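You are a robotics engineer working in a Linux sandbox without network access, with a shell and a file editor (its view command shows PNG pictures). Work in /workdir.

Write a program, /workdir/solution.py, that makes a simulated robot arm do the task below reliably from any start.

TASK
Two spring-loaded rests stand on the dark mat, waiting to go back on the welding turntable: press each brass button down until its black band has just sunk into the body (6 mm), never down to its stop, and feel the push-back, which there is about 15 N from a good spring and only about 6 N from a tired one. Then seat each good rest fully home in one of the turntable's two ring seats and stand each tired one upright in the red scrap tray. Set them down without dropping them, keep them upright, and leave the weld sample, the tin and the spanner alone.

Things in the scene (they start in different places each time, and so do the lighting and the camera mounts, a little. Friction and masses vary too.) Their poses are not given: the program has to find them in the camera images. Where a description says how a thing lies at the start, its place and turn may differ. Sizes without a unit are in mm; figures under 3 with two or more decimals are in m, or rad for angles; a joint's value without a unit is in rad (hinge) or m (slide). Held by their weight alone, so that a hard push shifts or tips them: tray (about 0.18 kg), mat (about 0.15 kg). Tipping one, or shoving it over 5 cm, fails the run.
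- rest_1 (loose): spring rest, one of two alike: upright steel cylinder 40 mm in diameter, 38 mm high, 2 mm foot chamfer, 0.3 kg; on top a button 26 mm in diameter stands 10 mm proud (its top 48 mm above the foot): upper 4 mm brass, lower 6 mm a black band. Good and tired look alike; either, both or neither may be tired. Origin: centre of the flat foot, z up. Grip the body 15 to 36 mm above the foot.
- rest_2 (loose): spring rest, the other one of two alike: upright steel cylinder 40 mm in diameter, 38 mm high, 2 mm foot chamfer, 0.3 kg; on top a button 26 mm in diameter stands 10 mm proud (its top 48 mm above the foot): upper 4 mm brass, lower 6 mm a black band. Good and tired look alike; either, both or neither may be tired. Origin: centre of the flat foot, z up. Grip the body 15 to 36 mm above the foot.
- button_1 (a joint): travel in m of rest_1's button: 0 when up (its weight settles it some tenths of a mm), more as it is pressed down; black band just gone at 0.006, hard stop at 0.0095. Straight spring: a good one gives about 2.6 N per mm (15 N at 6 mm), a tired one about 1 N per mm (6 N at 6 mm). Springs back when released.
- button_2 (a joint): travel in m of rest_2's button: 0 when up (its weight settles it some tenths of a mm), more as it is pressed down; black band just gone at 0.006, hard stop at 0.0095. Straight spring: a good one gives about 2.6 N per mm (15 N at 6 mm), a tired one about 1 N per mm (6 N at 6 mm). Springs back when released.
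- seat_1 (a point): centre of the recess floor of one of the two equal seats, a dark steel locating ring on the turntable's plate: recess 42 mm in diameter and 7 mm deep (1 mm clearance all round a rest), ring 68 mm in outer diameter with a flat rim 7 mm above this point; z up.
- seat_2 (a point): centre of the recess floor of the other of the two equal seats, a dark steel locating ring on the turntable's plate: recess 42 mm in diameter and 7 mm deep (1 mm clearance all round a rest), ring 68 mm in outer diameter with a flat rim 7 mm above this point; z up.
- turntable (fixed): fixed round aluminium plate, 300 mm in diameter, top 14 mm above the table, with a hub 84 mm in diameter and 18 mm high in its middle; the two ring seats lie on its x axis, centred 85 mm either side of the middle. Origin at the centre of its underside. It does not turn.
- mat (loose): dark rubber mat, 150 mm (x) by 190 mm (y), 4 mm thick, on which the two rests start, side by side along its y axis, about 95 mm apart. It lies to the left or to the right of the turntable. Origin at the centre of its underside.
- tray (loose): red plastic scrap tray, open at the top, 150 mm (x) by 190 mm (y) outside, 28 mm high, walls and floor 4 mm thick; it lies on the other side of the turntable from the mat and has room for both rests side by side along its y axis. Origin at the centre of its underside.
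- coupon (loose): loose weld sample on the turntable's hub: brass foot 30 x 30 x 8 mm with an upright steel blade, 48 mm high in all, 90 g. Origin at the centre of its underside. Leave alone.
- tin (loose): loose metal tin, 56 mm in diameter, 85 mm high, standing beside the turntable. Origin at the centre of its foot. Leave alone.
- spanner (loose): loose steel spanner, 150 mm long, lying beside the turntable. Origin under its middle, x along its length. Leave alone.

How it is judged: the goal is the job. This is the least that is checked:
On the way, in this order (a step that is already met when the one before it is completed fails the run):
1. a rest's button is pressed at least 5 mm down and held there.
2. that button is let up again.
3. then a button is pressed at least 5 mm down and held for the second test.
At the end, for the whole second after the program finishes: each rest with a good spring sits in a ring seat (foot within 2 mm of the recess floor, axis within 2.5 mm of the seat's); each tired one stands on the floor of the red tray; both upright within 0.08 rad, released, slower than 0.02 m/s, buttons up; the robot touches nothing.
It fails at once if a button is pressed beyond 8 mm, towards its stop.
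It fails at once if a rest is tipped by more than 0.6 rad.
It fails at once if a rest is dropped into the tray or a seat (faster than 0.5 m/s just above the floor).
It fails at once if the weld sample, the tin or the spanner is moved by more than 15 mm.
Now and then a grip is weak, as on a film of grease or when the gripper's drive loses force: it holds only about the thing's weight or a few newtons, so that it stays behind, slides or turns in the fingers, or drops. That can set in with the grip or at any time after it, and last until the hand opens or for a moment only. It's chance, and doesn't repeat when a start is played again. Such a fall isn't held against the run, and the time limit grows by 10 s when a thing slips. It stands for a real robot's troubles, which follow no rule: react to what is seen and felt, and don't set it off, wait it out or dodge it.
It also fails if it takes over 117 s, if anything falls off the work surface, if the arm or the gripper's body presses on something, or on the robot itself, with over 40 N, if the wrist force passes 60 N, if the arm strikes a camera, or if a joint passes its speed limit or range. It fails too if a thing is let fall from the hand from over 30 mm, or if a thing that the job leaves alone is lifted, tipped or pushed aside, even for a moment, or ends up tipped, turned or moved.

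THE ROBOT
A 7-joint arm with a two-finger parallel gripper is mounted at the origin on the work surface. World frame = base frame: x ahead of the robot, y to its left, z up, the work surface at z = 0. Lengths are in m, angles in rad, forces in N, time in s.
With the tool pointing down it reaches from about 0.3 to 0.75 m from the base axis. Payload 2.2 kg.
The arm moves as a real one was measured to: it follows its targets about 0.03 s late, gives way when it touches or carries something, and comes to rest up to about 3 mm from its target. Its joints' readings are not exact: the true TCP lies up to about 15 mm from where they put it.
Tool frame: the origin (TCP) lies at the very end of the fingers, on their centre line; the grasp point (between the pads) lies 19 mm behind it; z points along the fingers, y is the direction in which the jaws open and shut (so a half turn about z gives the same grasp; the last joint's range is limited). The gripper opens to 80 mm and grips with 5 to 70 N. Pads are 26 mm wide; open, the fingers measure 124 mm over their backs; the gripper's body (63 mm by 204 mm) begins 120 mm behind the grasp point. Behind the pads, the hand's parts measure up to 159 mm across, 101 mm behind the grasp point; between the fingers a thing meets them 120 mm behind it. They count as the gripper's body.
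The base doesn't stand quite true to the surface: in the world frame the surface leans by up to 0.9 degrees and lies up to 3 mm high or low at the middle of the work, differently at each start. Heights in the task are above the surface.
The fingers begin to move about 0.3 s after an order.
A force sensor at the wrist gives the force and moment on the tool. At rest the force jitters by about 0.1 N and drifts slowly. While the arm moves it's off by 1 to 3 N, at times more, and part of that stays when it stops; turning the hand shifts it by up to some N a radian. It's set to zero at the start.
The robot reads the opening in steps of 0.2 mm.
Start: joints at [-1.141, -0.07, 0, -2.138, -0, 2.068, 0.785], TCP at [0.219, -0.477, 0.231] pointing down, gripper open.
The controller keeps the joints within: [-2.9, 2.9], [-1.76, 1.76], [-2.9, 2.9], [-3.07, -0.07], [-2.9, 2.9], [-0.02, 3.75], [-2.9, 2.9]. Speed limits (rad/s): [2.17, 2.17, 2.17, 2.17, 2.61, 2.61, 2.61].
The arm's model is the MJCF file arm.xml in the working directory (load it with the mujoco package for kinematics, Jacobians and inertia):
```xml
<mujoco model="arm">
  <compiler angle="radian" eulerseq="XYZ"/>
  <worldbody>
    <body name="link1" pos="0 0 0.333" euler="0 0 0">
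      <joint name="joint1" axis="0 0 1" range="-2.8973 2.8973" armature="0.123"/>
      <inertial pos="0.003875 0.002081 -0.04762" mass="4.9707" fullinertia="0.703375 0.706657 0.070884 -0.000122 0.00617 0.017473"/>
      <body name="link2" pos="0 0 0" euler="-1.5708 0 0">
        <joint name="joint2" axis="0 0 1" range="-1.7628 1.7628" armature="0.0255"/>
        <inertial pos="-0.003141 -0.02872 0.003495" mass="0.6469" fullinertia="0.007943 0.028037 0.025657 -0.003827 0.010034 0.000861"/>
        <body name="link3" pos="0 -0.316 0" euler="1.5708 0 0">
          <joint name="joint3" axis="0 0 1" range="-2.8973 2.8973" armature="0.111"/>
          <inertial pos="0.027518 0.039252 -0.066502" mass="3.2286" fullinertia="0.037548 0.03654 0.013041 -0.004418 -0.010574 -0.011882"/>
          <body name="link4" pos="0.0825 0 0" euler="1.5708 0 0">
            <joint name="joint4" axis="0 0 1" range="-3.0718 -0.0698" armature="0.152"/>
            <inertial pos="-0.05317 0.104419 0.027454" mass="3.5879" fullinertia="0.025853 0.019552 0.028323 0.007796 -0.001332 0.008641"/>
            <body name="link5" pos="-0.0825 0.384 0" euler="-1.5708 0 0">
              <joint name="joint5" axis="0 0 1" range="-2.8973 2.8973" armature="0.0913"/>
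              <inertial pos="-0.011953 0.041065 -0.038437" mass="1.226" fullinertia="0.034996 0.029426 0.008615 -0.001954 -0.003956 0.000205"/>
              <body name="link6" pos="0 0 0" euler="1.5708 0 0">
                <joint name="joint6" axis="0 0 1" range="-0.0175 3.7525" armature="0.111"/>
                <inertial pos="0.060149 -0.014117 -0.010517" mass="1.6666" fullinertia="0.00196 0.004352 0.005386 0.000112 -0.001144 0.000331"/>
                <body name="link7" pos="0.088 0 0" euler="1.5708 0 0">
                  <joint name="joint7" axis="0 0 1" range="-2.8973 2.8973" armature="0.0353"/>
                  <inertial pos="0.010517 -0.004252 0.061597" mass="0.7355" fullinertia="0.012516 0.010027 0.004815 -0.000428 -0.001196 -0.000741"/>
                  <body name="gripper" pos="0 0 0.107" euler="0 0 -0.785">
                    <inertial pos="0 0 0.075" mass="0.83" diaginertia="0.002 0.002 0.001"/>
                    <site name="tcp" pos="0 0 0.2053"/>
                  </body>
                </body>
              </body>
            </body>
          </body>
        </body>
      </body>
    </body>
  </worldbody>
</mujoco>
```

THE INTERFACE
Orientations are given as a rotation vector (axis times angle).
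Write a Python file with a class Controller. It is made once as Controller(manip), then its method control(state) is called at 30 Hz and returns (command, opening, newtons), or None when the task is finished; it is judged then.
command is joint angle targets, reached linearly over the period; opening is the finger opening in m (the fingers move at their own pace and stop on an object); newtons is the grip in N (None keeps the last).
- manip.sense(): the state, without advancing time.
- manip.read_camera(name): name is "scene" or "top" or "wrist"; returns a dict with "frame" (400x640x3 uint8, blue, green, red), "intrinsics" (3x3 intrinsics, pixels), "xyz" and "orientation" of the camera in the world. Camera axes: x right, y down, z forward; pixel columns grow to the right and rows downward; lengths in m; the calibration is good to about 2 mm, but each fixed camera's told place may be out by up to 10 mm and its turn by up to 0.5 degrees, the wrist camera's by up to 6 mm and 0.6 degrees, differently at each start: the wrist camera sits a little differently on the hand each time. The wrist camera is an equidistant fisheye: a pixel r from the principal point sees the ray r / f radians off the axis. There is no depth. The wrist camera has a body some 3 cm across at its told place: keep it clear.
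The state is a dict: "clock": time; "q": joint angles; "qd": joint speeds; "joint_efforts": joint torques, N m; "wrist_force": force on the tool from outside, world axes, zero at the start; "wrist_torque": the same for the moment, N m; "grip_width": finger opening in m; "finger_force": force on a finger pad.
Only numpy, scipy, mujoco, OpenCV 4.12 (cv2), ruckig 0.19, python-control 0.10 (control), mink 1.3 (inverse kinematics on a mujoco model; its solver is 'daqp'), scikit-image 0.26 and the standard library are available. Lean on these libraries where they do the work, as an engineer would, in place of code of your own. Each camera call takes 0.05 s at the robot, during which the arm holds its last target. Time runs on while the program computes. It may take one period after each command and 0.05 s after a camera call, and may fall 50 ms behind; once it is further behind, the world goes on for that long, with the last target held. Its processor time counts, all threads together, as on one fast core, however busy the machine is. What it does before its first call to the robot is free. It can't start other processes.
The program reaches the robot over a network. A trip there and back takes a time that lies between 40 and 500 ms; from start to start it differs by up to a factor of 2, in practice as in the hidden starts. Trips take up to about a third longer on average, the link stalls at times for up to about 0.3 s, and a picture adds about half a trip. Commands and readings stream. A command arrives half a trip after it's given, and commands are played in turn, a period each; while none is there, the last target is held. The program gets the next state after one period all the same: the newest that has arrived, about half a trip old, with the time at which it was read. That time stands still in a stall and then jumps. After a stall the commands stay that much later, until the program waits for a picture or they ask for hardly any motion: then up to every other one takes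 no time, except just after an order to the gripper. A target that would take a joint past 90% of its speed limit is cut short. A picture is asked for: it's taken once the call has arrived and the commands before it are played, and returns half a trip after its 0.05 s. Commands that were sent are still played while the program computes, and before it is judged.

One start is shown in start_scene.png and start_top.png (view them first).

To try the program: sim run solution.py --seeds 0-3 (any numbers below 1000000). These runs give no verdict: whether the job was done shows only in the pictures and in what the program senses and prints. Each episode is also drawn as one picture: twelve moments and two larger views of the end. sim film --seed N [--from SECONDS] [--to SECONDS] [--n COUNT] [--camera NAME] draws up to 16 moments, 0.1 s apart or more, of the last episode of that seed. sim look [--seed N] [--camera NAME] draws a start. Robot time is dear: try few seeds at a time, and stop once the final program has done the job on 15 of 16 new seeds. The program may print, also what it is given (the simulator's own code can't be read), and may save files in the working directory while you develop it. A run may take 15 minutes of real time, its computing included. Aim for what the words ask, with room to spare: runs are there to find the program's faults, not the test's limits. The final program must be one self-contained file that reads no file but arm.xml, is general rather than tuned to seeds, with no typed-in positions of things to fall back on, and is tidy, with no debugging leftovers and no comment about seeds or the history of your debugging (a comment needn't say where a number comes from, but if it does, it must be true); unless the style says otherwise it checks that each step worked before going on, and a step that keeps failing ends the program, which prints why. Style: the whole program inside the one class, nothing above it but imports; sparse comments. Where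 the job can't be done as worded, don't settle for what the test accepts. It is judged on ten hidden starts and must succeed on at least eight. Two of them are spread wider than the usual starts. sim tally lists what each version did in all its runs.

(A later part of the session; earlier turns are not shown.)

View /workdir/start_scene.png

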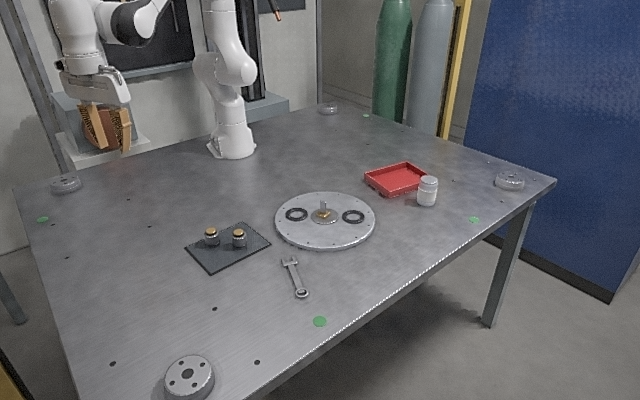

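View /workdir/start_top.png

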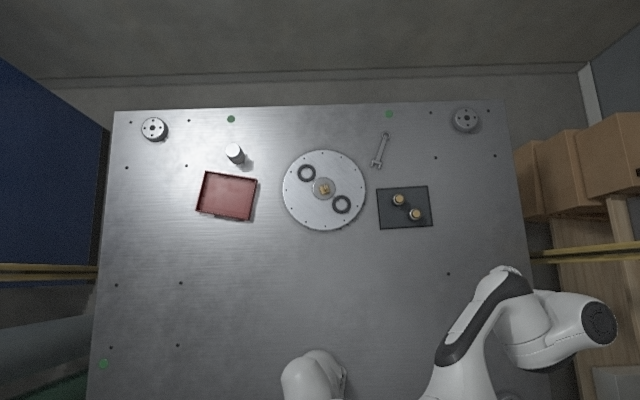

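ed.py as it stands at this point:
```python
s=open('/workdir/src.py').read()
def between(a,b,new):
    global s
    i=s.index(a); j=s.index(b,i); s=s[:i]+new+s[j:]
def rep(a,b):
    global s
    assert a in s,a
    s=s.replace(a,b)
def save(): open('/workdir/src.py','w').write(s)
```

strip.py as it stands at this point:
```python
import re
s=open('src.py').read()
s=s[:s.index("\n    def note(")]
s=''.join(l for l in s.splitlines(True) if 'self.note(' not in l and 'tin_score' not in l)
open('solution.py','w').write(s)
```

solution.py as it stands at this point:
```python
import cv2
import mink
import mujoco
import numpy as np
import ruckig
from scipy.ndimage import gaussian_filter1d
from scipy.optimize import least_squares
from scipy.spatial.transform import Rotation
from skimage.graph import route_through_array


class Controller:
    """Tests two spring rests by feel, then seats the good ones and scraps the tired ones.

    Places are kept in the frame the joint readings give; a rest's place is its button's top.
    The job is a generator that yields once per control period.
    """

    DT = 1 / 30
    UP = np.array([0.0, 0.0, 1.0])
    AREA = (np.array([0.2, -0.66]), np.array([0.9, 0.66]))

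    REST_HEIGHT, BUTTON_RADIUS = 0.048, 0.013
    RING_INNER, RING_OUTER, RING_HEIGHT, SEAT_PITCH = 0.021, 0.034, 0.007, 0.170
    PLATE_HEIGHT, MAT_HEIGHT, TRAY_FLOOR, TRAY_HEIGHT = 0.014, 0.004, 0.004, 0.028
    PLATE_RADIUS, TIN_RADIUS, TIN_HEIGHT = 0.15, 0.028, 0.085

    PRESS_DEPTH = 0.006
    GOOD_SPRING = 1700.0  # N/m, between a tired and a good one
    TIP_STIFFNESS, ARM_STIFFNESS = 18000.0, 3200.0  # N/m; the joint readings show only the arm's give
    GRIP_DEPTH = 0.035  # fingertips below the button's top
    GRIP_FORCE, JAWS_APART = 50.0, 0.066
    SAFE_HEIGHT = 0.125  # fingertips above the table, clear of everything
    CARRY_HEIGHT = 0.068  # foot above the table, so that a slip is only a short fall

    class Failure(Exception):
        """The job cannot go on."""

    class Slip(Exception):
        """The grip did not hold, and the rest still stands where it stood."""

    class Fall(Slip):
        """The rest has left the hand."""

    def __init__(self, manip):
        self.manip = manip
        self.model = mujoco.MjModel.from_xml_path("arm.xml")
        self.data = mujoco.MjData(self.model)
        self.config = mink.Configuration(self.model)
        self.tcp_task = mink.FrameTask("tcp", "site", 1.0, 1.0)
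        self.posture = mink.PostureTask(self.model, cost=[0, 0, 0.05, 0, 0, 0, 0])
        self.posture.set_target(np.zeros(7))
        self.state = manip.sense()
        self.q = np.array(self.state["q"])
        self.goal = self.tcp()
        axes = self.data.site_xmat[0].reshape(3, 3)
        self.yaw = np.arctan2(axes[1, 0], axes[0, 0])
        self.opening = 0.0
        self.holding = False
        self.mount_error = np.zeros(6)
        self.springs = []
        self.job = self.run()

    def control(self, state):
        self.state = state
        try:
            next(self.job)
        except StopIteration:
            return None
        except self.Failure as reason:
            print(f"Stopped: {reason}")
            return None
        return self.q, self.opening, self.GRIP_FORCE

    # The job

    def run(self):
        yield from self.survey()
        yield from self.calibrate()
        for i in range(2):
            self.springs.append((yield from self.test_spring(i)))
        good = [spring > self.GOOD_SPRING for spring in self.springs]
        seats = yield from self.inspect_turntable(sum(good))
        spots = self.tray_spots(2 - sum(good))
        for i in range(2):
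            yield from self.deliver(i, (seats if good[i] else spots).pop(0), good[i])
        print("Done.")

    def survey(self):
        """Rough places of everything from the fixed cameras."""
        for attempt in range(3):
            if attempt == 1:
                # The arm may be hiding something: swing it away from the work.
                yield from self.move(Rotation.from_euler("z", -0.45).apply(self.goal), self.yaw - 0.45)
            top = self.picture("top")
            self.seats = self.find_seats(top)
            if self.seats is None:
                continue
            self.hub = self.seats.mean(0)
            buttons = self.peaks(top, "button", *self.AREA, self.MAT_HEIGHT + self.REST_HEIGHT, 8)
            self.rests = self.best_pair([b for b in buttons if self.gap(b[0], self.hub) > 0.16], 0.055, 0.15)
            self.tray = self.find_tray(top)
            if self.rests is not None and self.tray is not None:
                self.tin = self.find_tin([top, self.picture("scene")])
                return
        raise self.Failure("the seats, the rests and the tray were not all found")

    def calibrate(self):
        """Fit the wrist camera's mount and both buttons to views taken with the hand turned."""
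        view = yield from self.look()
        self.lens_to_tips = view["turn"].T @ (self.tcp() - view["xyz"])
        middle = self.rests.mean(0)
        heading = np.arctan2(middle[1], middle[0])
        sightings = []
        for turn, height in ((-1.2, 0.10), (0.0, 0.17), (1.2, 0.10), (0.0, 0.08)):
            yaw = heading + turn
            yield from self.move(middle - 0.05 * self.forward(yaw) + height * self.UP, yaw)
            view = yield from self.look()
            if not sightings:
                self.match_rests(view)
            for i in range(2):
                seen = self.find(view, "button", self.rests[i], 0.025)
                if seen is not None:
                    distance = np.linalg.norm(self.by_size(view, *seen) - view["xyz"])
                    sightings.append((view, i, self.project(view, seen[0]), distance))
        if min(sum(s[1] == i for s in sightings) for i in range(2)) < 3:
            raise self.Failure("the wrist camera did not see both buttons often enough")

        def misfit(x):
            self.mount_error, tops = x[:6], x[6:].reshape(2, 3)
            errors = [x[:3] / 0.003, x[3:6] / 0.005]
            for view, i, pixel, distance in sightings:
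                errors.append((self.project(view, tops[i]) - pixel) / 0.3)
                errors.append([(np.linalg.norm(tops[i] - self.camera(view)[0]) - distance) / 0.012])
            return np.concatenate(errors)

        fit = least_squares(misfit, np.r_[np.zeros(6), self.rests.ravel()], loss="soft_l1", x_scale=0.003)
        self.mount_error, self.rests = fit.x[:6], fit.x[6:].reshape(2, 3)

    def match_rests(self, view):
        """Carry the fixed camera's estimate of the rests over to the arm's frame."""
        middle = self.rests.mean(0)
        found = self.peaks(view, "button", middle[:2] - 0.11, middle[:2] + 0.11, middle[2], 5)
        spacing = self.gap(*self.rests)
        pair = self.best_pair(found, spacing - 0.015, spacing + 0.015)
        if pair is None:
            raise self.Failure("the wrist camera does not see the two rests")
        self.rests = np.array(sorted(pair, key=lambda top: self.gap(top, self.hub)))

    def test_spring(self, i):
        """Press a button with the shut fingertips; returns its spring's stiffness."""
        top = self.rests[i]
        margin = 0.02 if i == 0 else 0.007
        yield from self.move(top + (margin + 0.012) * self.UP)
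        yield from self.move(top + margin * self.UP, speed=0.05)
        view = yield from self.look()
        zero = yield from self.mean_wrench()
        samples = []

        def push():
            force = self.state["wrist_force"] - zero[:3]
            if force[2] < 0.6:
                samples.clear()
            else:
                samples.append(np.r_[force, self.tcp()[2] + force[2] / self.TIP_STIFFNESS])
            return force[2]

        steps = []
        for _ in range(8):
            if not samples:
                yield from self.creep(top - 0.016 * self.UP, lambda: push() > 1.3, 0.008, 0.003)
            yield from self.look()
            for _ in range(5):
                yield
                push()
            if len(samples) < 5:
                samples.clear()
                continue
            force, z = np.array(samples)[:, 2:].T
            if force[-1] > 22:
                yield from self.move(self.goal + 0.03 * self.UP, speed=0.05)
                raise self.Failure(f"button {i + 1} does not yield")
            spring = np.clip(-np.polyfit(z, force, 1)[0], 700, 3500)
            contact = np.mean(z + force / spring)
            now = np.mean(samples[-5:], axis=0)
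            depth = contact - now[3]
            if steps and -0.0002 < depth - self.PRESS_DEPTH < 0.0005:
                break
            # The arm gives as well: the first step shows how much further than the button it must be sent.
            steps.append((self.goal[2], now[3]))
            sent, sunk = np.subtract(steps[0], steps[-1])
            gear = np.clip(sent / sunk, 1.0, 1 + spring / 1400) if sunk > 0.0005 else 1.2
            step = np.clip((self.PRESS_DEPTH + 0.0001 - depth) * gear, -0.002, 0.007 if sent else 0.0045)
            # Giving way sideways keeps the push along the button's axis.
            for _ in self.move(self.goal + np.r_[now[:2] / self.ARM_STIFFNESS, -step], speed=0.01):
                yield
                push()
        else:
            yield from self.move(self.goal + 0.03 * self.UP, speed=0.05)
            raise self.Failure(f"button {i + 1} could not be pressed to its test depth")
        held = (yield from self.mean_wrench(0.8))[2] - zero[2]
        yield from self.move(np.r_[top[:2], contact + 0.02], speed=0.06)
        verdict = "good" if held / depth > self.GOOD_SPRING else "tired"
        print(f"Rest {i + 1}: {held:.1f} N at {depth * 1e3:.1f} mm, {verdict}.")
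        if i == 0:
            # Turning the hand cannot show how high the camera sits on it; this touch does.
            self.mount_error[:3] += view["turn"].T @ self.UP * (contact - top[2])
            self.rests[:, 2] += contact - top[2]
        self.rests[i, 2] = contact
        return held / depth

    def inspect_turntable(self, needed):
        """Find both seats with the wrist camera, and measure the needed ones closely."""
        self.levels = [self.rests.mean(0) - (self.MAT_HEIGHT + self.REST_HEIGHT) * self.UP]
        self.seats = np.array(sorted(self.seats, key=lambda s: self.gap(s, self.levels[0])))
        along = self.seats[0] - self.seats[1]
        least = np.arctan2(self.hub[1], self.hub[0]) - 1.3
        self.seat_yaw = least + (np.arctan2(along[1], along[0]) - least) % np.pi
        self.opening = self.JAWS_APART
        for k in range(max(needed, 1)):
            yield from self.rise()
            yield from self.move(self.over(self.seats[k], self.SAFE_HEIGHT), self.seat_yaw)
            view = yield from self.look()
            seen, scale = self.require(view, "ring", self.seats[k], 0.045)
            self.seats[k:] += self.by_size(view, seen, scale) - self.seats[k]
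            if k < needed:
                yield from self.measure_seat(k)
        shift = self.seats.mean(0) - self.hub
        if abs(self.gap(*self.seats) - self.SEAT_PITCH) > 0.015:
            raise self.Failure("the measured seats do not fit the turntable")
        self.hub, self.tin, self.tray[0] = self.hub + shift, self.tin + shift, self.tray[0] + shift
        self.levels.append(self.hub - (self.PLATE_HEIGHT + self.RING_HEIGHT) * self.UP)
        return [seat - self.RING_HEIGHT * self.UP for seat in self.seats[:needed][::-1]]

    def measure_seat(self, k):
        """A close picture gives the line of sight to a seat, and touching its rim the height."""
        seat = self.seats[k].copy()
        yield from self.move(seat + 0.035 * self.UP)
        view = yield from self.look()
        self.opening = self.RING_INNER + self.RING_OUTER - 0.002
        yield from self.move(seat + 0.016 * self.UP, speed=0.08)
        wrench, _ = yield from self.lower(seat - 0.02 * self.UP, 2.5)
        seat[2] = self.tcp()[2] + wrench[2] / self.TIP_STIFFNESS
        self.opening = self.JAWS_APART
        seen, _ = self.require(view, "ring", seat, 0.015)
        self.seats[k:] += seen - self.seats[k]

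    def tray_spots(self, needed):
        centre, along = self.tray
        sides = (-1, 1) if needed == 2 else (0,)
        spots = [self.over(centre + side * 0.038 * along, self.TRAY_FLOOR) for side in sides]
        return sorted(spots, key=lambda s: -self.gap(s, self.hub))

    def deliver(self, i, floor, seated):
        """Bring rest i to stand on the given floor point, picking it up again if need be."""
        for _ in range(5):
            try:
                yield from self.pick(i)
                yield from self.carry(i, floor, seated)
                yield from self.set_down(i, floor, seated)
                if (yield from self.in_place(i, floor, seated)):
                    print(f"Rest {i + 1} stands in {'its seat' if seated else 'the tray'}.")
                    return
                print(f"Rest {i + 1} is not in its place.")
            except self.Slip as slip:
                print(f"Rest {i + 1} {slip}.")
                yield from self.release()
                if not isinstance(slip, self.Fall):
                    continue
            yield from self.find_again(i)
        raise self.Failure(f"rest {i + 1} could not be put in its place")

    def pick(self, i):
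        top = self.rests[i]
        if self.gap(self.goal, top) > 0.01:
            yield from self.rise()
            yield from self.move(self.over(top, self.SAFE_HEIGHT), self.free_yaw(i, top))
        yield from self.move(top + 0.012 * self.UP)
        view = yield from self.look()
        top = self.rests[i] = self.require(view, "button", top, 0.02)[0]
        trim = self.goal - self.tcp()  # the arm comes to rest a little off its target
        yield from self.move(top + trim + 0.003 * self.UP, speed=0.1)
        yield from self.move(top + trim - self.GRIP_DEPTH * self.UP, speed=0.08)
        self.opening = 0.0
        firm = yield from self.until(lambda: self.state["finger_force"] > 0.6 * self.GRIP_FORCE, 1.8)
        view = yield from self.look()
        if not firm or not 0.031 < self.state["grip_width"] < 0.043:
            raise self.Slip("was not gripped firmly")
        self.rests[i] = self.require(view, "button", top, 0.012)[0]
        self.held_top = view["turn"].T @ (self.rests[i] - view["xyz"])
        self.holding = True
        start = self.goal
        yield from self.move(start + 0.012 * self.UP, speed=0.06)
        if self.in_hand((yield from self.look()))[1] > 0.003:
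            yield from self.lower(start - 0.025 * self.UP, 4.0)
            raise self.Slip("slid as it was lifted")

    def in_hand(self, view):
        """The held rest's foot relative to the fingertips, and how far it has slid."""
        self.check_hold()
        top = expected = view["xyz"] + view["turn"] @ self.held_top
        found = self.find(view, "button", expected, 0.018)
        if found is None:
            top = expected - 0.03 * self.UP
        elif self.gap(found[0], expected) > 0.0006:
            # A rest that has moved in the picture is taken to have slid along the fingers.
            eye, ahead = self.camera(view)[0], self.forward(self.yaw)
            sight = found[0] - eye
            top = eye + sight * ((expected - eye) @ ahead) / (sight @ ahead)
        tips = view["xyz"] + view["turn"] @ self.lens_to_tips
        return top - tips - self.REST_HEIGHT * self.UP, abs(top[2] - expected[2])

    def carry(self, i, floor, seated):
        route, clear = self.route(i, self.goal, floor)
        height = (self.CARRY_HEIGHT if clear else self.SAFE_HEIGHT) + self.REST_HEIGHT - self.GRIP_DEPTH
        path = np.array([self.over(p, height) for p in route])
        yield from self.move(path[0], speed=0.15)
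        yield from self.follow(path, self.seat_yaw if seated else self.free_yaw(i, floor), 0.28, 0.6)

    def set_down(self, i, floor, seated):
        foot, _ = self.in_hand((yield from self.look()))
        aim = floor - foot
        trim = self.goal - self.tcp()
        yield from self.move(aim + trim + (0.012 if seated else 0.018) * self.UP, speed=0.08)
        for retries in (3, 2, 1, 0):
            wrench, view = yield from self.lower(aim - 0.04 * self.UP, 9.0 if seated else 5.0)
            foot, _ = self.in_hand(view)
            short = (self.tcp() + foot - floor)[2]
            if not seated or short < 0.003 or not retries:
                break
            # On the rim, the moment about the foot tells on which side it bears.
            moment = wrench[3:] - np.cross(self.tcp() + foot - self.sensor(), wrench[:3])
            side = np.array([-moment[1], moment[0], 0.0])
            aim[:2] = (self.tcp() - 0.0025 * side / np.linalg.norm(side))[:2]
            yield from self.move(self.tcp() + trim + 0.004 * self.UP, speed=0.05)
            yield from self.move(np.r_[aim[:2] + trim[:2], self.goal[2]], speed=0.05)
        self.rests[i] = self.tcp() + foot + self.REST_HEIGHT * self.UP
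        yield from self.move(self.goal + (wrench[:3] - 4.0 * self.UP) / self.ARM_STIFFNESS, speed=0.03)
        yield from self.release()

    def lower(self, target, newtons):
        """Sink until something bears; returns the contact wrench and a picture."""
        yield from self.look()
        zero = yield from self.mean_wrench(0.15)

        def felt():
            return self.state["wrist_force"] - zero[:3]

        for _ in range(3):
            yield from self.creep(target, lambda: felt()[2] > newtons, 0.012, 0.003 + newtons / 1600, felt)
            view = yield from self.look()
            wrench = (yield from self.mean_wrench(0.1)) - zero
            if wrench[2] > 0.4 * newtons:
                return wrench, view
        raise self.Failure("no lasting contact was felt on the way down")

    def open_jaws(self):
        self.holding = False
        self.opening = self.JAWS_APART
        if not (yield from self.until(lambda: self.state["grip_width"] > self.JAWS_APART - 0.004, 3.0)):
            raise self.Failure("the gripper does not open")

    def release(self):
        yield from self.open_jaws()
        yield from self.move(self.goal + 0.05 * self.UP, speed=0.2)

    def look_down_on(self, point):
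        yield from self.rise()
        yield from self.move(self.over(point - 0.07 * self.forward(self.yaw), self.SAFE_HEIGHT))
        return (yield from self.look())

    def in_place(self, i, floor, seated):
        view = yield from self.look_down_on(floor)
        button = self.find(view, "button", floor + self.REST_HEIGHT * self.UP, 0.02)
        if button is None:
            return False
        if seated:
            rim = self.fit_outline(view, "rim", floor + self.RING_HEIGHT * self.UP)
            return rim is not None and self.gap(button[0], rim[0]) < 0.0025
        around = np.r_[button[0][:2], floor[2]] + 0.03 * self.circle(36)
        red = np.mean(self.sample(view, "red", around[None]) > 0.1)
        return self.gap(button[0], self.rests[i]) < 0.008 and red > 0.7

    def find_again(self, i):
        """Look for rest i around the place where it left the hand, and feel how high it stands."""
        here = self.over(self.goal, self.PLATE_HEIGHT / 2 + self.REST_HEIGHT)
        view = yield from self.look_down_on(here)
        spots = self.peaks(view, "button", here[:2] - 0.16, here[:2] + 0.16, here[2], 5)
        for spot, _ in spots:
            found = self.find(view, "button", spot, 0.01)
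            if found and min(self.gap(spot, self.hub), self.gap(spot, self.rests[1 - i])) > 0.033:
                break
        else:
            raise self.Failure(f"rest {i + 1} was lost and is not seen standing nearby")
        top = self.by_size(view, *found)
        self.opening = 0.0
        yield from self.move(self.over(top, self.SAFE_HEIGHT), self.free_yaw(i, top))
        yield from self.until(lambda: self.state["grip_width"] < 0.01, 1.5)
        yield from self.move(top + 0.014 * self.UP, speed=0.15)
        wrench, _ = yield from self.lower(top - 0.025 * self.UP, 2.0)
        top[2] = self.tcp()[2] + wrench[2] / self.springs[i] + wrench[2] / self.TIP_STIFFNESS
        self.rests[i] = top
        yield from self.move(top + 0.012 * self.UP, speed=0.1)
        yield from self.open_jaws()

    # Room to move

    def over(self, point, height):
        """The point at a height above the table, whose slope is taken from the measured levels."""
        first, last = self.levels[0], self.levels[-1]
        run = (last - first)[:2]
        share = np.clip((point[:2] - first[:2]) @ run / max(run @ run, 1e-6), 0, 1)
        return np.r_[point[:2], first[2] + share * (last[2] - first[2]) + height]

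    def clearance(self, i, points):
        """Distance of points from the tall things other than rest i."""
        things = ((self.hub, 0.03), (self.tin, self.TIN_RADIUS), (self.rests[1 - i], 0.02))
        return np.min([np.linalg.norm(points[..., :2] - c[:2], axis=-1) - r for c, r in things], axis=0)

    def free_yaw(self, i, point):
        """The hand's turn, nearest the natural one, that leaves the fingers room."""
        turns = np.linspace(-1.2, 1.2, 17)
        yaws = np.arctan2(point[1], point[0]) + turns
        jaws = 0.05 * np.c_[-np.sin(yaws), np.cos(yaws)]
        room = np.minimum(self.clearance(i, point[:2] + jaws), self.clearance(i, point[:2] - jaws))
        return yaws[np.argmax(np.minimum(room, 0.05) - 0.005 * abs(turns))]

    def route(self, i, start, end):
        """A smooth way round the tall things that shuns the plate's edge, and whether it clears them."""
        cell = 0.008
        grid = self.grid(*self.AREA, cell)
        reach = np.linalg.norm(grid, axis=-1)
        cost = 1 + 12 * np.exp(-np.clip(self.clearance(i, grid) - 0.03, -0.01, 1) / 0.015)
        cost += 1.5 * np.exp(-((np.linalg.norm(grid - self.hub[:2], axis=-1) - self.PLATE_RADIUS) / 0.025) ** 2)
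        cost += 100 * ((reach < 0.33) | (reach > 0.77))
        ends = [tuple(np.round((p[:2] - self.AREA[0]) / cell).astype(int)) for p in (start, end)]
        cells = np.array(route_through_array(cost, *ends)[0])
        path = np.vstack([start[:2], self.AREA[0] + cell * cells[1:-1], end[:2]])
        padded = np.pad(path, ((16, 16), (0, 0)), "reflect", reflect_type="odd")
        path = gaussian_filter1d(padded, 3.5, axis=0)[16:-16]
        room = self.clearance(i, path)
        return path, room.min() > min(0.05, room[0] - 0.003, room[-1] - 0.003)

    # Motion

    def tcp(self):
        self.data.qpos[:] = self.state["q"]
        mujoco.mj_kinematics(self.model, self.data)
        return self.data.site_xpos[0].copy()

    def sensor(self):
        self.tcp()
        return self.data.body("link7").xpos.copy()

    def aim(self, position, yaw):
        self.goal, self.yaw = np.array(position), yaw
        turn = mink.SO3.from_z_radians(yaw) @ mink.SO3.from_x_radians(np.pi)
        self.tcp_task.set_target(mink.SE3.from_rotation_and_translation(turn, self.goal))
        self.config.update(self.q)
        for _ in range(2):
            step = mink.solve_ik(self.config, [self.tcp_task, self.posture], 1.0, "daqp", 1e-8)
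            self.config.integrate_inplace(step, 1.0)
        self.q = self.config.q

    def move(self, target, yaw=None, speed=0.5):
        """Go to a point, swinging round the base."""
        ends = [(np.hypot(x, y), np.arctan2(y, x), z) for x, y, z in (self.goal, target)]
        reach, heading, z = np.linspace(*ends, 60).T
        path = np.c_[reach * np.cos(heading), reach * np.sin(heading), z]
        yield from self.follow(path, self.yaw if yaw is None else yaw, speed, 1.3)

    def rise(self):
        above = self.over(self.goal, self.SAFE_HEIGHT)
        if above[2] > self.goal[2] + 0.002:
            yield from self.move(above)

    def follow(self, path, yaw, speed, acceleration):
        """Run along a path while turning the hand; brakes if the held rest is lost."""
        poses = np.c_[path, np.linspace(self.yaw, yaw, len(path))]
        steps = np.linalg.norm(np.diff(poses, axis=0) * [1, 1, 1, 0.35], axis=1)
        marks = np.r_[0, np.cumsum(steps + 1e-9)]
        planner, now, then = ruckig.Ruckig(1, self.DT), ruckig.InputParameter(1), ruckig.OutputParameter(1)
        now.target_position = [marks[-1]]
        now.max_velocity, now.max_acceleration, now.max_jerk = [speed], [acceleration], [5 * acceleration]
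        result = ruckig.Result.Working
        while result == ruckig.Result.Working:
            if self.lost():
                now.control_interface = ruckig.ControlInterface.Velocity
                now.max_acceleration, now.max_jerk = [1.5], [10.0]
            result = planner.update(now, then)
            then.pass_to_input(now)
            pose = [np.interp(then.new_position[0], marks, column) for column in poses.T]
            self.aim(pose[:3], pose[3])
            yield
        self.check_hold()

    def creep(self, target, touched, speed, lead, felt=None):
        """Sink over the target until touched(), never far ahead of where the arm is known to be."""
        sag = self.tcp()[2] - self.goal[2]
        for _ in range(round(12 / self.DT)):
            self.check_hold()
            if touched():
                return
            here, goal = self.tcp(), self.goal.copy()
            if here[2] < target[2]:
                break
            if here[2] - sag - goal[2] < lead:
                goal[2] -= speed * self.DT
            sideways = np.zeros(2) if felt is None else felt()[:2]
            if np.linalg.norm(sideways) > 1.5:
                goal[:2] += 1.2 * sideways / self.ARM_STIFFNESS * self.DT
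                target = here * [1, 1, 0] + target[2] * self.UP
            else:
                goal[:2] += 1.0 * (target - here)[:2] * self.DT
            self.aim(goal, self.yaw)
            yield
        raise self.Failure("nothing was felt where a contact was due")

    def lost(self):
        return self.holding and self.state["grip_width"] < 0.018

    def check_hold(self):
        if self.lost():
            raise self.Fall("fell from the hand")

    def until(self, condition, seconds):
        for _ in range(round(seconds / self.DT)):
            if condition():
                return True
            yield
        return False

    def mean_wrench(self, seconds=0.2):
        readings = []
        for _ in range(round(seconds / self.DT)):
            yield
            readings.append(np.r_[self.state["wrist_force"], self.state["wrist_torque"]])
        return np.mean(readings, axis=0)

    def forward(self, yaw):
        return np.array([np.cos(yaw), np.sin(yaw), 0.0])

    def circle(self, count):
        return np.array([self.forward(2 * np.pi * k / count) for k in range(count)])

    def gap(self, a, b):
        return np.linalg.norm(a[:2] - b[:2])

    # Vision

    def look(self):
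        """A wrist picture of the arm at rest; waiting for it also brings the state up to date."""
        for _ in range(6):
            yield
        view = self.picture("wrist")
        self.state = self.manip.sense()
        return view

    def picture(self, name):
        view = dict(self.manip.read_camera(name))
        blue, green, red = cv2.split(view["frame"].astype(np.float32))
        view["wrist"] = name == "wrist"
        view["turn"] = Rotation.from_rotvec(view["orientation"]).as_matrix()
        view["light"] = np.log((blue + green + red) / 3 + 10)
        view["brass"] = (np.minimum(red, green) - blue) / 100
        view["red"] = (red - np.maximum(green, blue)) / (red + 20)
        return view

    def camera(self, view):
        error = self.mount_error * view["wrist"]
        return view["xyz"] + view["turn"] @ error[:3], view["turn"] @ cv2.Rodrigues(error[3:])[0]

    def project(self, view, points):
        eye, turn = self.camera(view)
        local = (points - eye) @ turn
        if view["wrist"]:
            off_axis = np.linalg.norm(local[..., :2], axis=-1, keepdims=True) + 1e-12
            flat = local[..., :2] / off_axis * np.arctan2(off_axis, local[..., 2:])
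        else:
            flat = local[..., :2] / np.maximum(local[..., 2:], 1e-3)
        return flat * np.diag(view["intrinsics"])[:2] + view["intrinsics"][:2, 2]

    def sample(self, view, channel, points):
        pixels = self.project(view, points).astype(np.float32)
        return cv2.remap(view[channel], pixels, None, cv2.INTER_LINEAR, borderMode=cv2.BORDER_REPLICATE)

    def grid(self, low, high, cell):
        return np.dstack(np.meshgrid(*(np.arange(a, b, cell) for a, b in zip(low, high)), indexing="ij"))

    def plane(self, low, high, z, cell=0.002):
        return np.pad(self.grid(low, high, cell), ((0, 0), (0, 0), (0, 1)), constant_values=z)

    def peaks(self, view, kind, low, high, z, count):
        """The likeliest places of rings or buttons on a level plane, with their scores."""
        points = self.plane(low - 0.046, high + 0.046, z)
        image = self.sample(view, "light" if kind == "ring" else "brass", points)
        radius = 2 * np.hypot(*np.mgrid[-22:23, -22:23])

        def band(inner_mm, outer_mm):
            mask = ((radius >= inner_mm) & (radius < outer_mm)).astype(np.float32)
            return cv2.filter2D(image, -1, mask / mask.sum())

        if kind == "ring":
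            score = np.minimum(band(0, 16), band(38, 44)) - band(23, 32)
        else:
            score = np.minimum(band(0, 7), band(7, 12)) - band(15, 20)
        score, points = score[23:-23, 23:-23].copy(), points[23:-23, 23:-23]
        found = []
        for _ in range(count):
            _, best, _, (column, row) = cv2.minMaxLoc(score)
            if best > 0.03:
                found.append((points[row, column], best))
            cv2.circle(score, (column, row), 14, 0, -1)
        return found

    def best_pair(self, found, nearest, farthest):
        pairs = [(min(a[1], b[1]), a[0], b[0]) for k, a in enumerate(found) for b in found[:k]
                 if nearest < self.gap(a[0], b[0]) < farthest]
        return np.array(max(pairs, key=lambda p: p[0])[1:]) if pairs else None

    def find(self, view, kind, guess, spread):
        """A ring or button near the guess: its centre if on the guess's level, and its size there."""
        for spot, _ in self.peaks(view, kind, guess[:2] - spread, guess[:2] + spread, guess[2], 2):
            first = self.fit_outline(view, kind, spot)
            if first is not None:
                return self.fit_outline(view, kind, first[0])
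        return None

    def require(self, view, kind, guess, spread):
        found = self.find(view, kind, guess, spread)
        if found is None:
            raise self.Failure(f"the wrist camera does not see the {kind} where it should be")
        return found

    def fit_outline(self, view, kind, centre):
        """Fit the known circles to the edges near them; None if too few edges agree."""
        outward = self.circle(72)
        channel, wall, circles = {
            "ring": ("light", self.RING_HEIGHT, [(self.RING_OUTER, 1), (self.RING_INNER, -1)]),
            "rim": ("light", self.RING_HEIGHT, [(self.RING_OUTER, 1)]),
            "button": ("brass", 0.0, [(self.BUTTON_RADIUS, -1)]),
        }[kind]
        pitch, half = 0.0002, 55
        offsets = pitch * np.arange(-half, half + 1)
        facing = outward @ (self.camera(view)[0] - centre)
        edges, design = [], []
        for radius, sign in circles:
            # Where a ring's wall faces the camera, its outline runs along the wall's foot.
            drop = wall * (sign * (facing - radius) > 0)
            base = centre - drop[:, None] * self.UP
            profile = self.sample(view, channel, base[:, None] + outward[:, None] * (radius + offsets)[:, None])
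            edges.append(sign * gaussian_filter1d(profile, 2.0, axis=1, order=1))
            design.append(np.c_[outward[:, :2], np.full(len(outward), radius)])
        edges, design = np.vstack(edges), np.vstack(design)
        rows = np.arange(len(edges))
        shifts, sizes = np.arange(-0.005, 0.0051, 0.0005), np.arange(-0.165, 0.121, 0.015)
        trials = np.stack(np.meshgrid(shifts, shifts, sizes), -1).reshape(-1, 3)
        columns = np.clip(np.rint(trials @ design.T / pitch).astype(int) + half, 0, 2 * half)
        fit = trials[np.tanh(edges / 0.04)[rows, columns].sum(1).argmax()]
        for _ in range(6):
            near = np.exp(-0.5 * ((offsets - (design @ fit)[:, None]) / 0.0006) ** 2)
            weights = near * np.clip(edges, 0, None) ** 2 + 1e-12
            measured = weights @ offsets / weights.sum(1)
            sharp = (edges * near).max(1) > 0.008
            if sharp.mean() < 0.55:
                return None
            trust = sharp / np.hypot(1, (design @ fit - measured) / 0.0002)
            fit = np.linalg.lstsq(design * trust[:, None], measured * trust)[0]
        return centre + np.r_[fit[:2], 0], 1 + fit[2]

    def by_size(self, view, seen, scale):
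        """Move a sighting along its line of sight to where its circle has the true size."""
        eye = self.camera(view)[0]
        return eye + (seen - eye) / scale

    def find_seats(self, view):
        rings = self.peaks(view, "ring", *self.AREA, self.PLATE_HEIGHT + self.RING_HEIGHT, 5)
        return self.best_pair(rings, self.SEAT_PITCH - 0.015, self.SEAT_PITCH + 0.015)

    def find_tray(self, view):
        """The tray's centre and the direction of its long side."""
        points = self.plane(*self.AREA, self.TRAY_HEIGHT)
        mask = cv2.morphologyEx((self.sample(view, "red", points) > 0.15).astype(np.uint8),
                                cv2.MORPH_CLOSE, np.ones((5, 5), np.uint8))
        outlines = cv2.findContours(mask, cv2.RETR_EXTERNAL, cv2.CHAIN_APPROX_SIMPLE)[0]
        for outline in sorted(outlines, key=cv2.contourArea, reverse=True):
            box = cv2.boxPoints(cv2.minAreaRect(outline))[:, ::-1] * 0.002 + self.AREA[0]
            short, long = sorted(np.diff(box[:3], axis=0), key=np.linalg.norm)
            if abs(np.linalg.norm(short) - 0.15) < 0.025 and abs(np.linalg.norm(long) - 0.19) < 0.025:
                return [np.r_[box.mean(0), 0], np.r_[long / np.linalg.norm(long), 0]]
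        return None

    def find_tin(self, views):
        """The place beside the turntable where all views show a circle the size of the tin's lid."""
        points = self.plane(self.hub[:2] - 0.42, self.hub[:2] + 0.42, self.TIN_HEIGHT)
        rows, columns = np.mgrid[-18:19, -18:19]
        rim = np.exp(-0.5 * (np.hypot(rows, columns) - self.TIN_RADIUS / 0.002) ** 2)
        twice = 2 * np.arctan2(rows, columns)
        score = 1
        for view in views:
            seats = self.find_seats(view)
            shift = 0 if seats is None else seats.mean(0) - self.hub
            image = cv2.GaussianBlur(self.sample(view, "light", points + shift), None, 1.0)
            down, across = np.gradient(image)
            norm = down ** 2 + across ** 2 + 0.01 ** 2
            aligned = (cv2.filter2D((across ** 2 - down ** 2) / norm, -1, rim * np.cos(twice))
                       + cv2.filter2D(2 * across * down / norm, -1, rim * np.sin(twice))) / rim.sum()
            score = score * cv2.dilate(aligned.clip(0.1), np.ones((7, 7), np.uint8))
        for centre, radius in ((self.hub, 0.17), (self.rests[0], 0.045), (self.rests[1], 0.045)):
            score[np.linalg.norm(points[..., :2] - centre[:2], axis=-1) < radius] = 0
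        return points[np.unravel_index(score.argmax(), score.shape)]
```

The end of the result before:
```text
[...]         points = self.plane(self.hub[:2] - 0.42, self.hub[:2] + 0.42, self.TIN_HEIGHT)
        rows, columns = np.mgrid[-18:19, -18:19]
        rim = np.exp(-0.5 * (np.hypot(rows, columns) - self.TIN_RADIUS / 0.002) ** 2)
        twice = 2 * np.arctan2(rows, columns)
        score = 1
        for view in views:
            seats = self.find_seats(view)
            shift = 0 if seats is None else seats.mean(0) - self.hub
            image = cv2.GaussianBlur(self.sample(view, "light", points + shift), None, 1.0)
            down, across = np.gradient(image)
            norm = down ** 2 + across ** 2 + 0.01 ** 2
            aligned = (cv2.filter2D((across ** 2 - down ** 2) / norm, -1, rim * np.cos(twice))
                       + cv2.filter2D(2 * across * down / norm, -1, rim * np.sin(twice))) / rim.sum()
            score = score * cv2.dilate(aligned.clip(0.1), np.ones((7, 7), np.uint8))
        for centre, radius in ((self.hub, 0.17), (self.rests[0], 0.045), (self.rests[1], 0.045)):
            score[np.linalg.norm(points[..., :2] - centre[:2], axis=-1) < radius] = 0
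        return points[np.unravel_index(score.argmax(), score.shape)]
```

```bash
cd /workdir; python - <<'E'
from ed import *
rep("self.mean_wrench(0.8)","self.mean_wrench(1.0)")
rep("Find both seats with the wrist camera, and measure the needed ones closely.","Place the turntable in the arm's frame; returns the floor points of the needed seats.")
rep("        self.springs = []\n","""        self.springs, self.levels = [], []
        self.rests = self.seats = self.hub = self.tray = self.tin = None
        self.seat_yaw = self.lens_to_tips = self.held_top = None
""")
rep("        self.levels = [self.rests.mean(0) - (self.MAT_HEIGHT + self.REST_HEIGHT) * self.UP]","        self.levels.append(self.rests.mean(0) - (self.MAT_HEIGHT + self.REST_HEIGHT) * self.UP)")
save()
E
python strip.py; sim run solution.py --seeds 100-103
```

```text
seed 100: ran (76.03 s, 0.29 s of it while the program computed)
  peaks (forces smoothed over 0.04 s; joint_speed as a share of its limit): {'wrist_N': 14.27, 'joint_speed': 0.61}
  printed:
    Rest 1: 6.0 N at 6.2 mm, tired.
    Rest 2: 14.0 N at 5.9 mm, good.
    Rest 1 stands in the tray.
    Rest 2 stands in its seat.
    Done.
seed 101: ran (76.08 s, 0.28 s of it while the program computed)
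  peaks (forces smoothed over 0.04 s; joint_speed as a share of its limit): {'wrist_N': 10.3, 'joint_speed': 0.62}
  printed:
    Rest 1: 5.7 N at 5.9 mm, tired.
    Rest 2: 6.0 N at 6.2 mm, tired.
    Rest 1 stands in the tray.
    Rest 2 stands in the tray.
    Done.
seed 102: ran (71.91 s, 0.29 s of it while the program computed)
  peaks (forces smoothed over 0.04 s; joint_speed as a share of its limit): {'wrist_N': 14.67, 'joint_speed': 0.63}
  printed:
    Rest 1: 5.8 N at 6.1 mm, tired.
    Rest 2: 14.4 N at 6.0 mm, good.
    Rest 1 stands in the tray.
    Rest 2 stands in its seat.
    Done.
seed 103: ran (72.48 s, 0.28 s of it while the program computed)
  peaks (forces smoothed over 0.04 s; joint_speed as a share of its limit): {'wrist_N': 14.55, 'joint_speed': 0.62}
  printed:
    Rest 1: 14.3 N at 5.9 mm, good.
    Rest 2: 5.6 N at 6.0 mm, tired.
    Rest 1 stands in its seat.
    Rest 2 stands in the tray.
    Done.
seed 100 drawn, picture: /workdir/pics/film_18_100.png
seed 101 drawn, picture: /workdir/pics/film_18_101.png
seed 102 drawn, picture: /workdir/pics/film_18_102.png
seed 103 drawn, picture: /workdir/pics/film_18_103.png
4 run
```

```bash
cd /workdir; cat > ends.py <<'E'
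import sys,glob,cv2,numpy as np
ims=[]
for s in sys.argv[1:]:
    f=sorted(glob.glob(f'pics/film_*_{s}.png'),key=lambda f:int(f.split('_')[1]))[-1]; im=cv2.imread(f)
    r=np.hstack([im[675:,:],cv2.resize(im[:225,:300][60:200,60:300],(384,225)).repeat(1,0)[:0].reshape(im[675:].shape[0],0,3)]) if 0 else im[675:]
    r=np.hstack([r,cv2.resize(np.vstack([im[:225,:300],im[450:675,900:]]),(300,r.shape[0]))]); cv2.putText(r,s,(10,50),0,1,(0,255,255),2); ims.append(r)
cv2.imwrite('m.png',np.vstack(ims))
E
python ends.py 100 101 102 103
```

View /workdir/m.png

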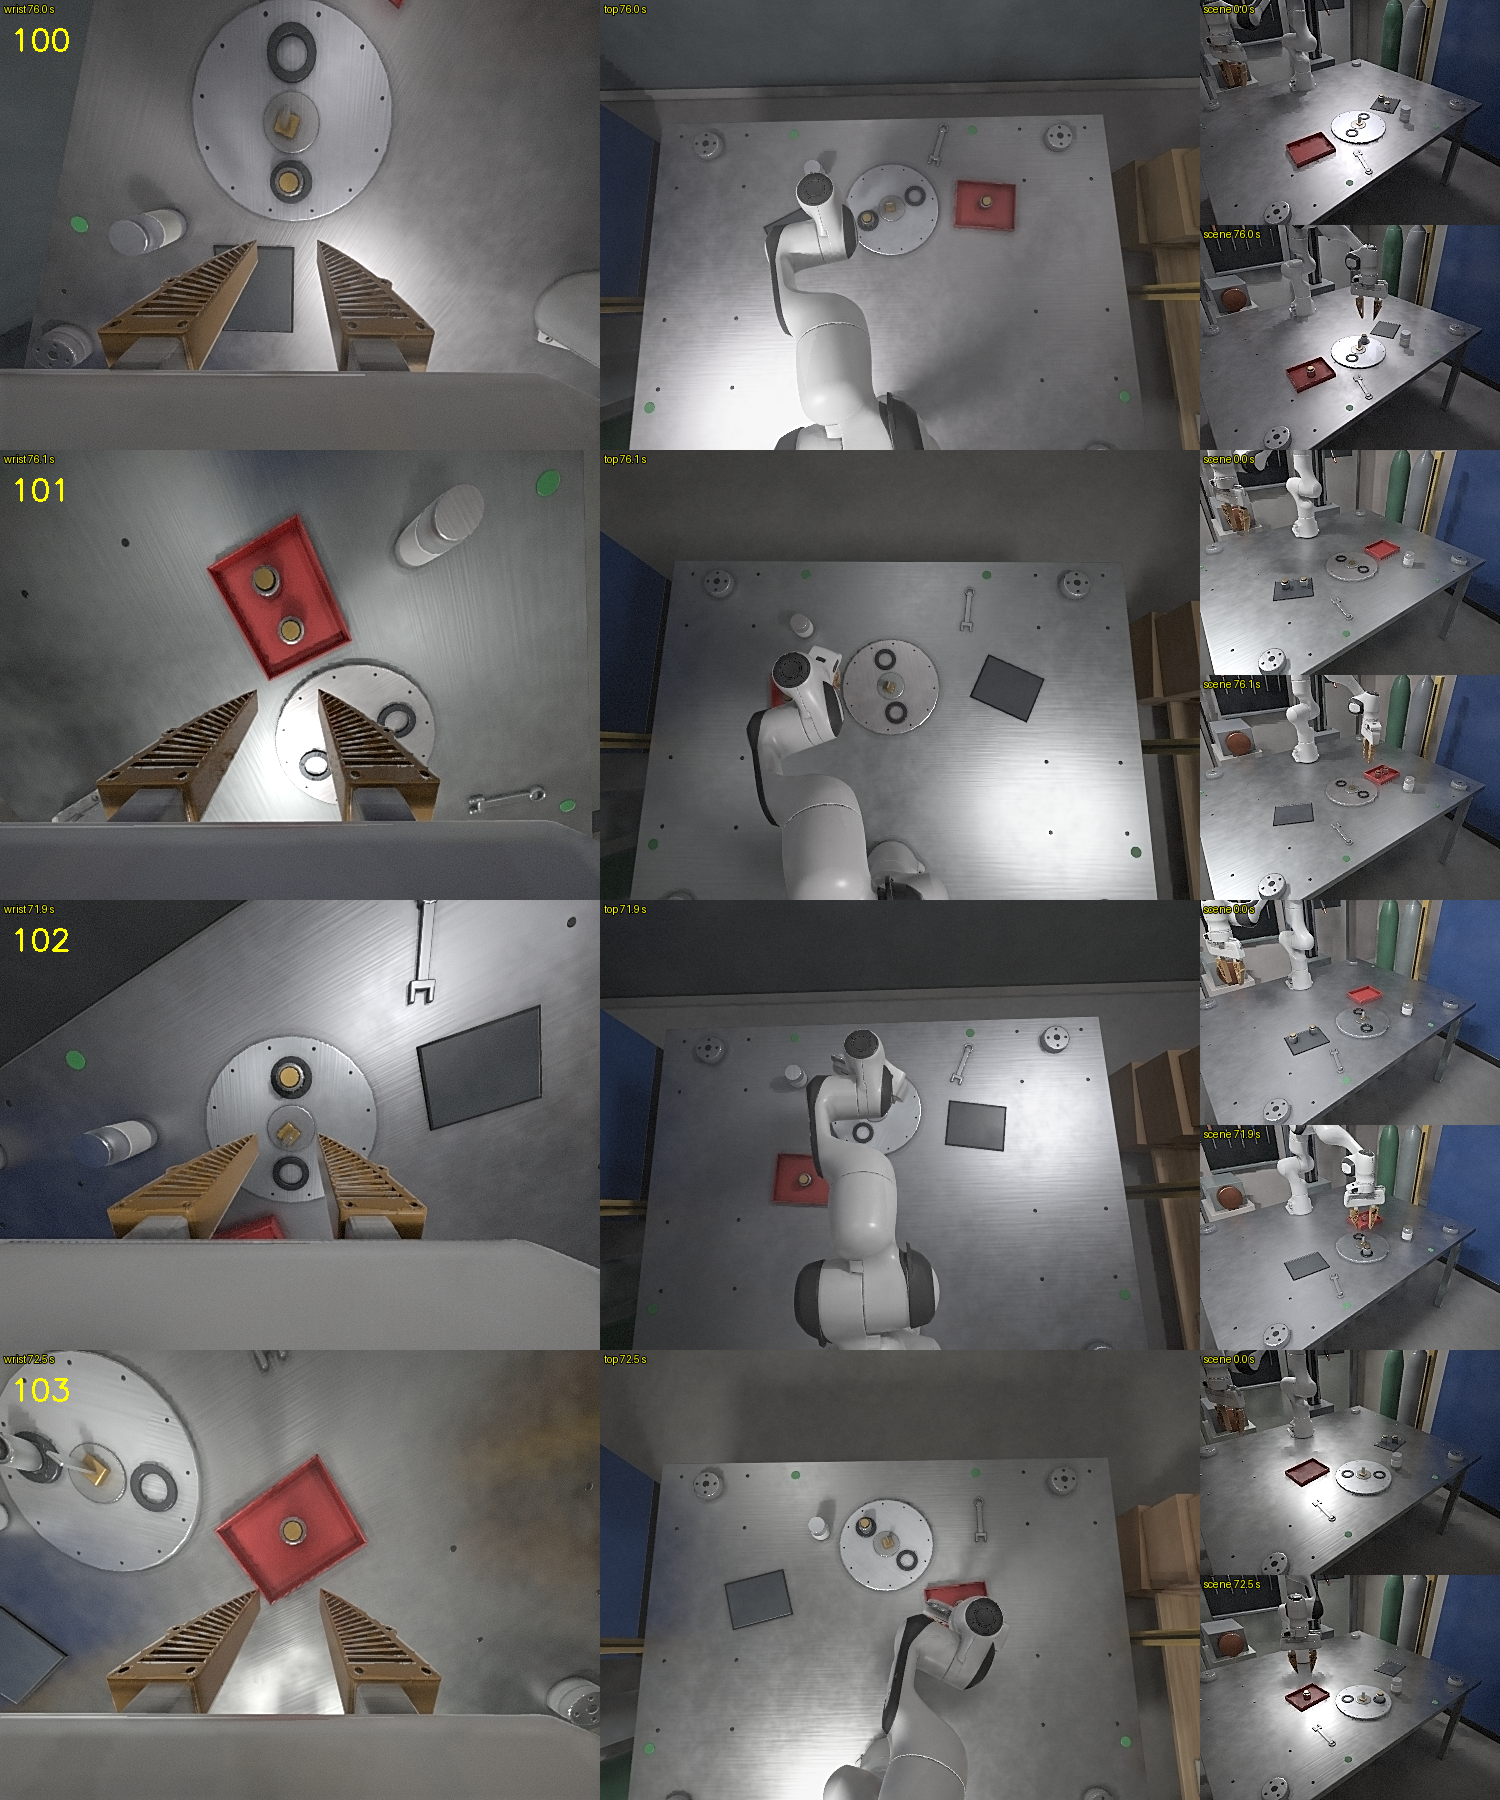

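```bash
cd /workdir; sim run solution.py --seeds 104-107 | grep -v drawn; python ends.py 104 105 106 107
```

View /workdir/m.png

```text
seed 104: ran (88.75 s, 0.28 s of it while the program computed)
  peaks (forces smoothed over 0.04 s; joint_speed as a share of its limit): {'wrist_N': 15.32, 'joint_speed': 0.6}
  printed:
    Rest 1: 14.6 N at 6.0 mm, good.
    Rest 2: 5.6 N at 6.0 mm, tired.
    Rest 1 stands in its seat.
    Rest 2 slid as it was lifted.
    Rest 2 stands in the tray.
    Done.
seed 105: ran (80.53 s, 0.29 s of it while the program computed)
  peaks (forces smoothed over 0.04 s; joint_speed as a share of its limit): {'wrist_N': 14.78, 'joint_speed': 0.69}
  printed:
    Rest 1: 14.5 N at 6.0 mm, good.
    Rest 2: 14.5 N at 6.1 mm, good.
    Rest 1 stands in its seat.
    Rest 2 stands in its seat.
    Done.
seed 106: ran (87.64 s, 0.28 s of it while the program computed)
  peaks (forces smoothed over 0.04 s; joint_speed as a share of its limit): {'wrist_N': 12.66, 'joint_speed': 0.63}
  printed:
    Rest 1: 6.0 N at 6.1 mm, tired.
    Rest 2: 5.9 N at 6.0 mm, tired.
    Rest 1 slid as it was lifted.
    Rest 1 stands in the tray.
    Rest 2 stands in the tray.
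    Done.
seed 107: ran (84.05 s, 0.33 s of it while the program computed)
  peaks (forces smoothed over 0.04 s; joint_speed as a share of its limit): {'wrist_N': 14.73, 'joint_speed': 0.64}
  printed:
    Rest 1: 14.3 N at 6.0 mm, good.
    Rest 2: 13.8 N at 5.8 mm, good.
    Rest 1 stands in its seat.
    Rest 2 stands in its seat.
    Done.
4 run
```

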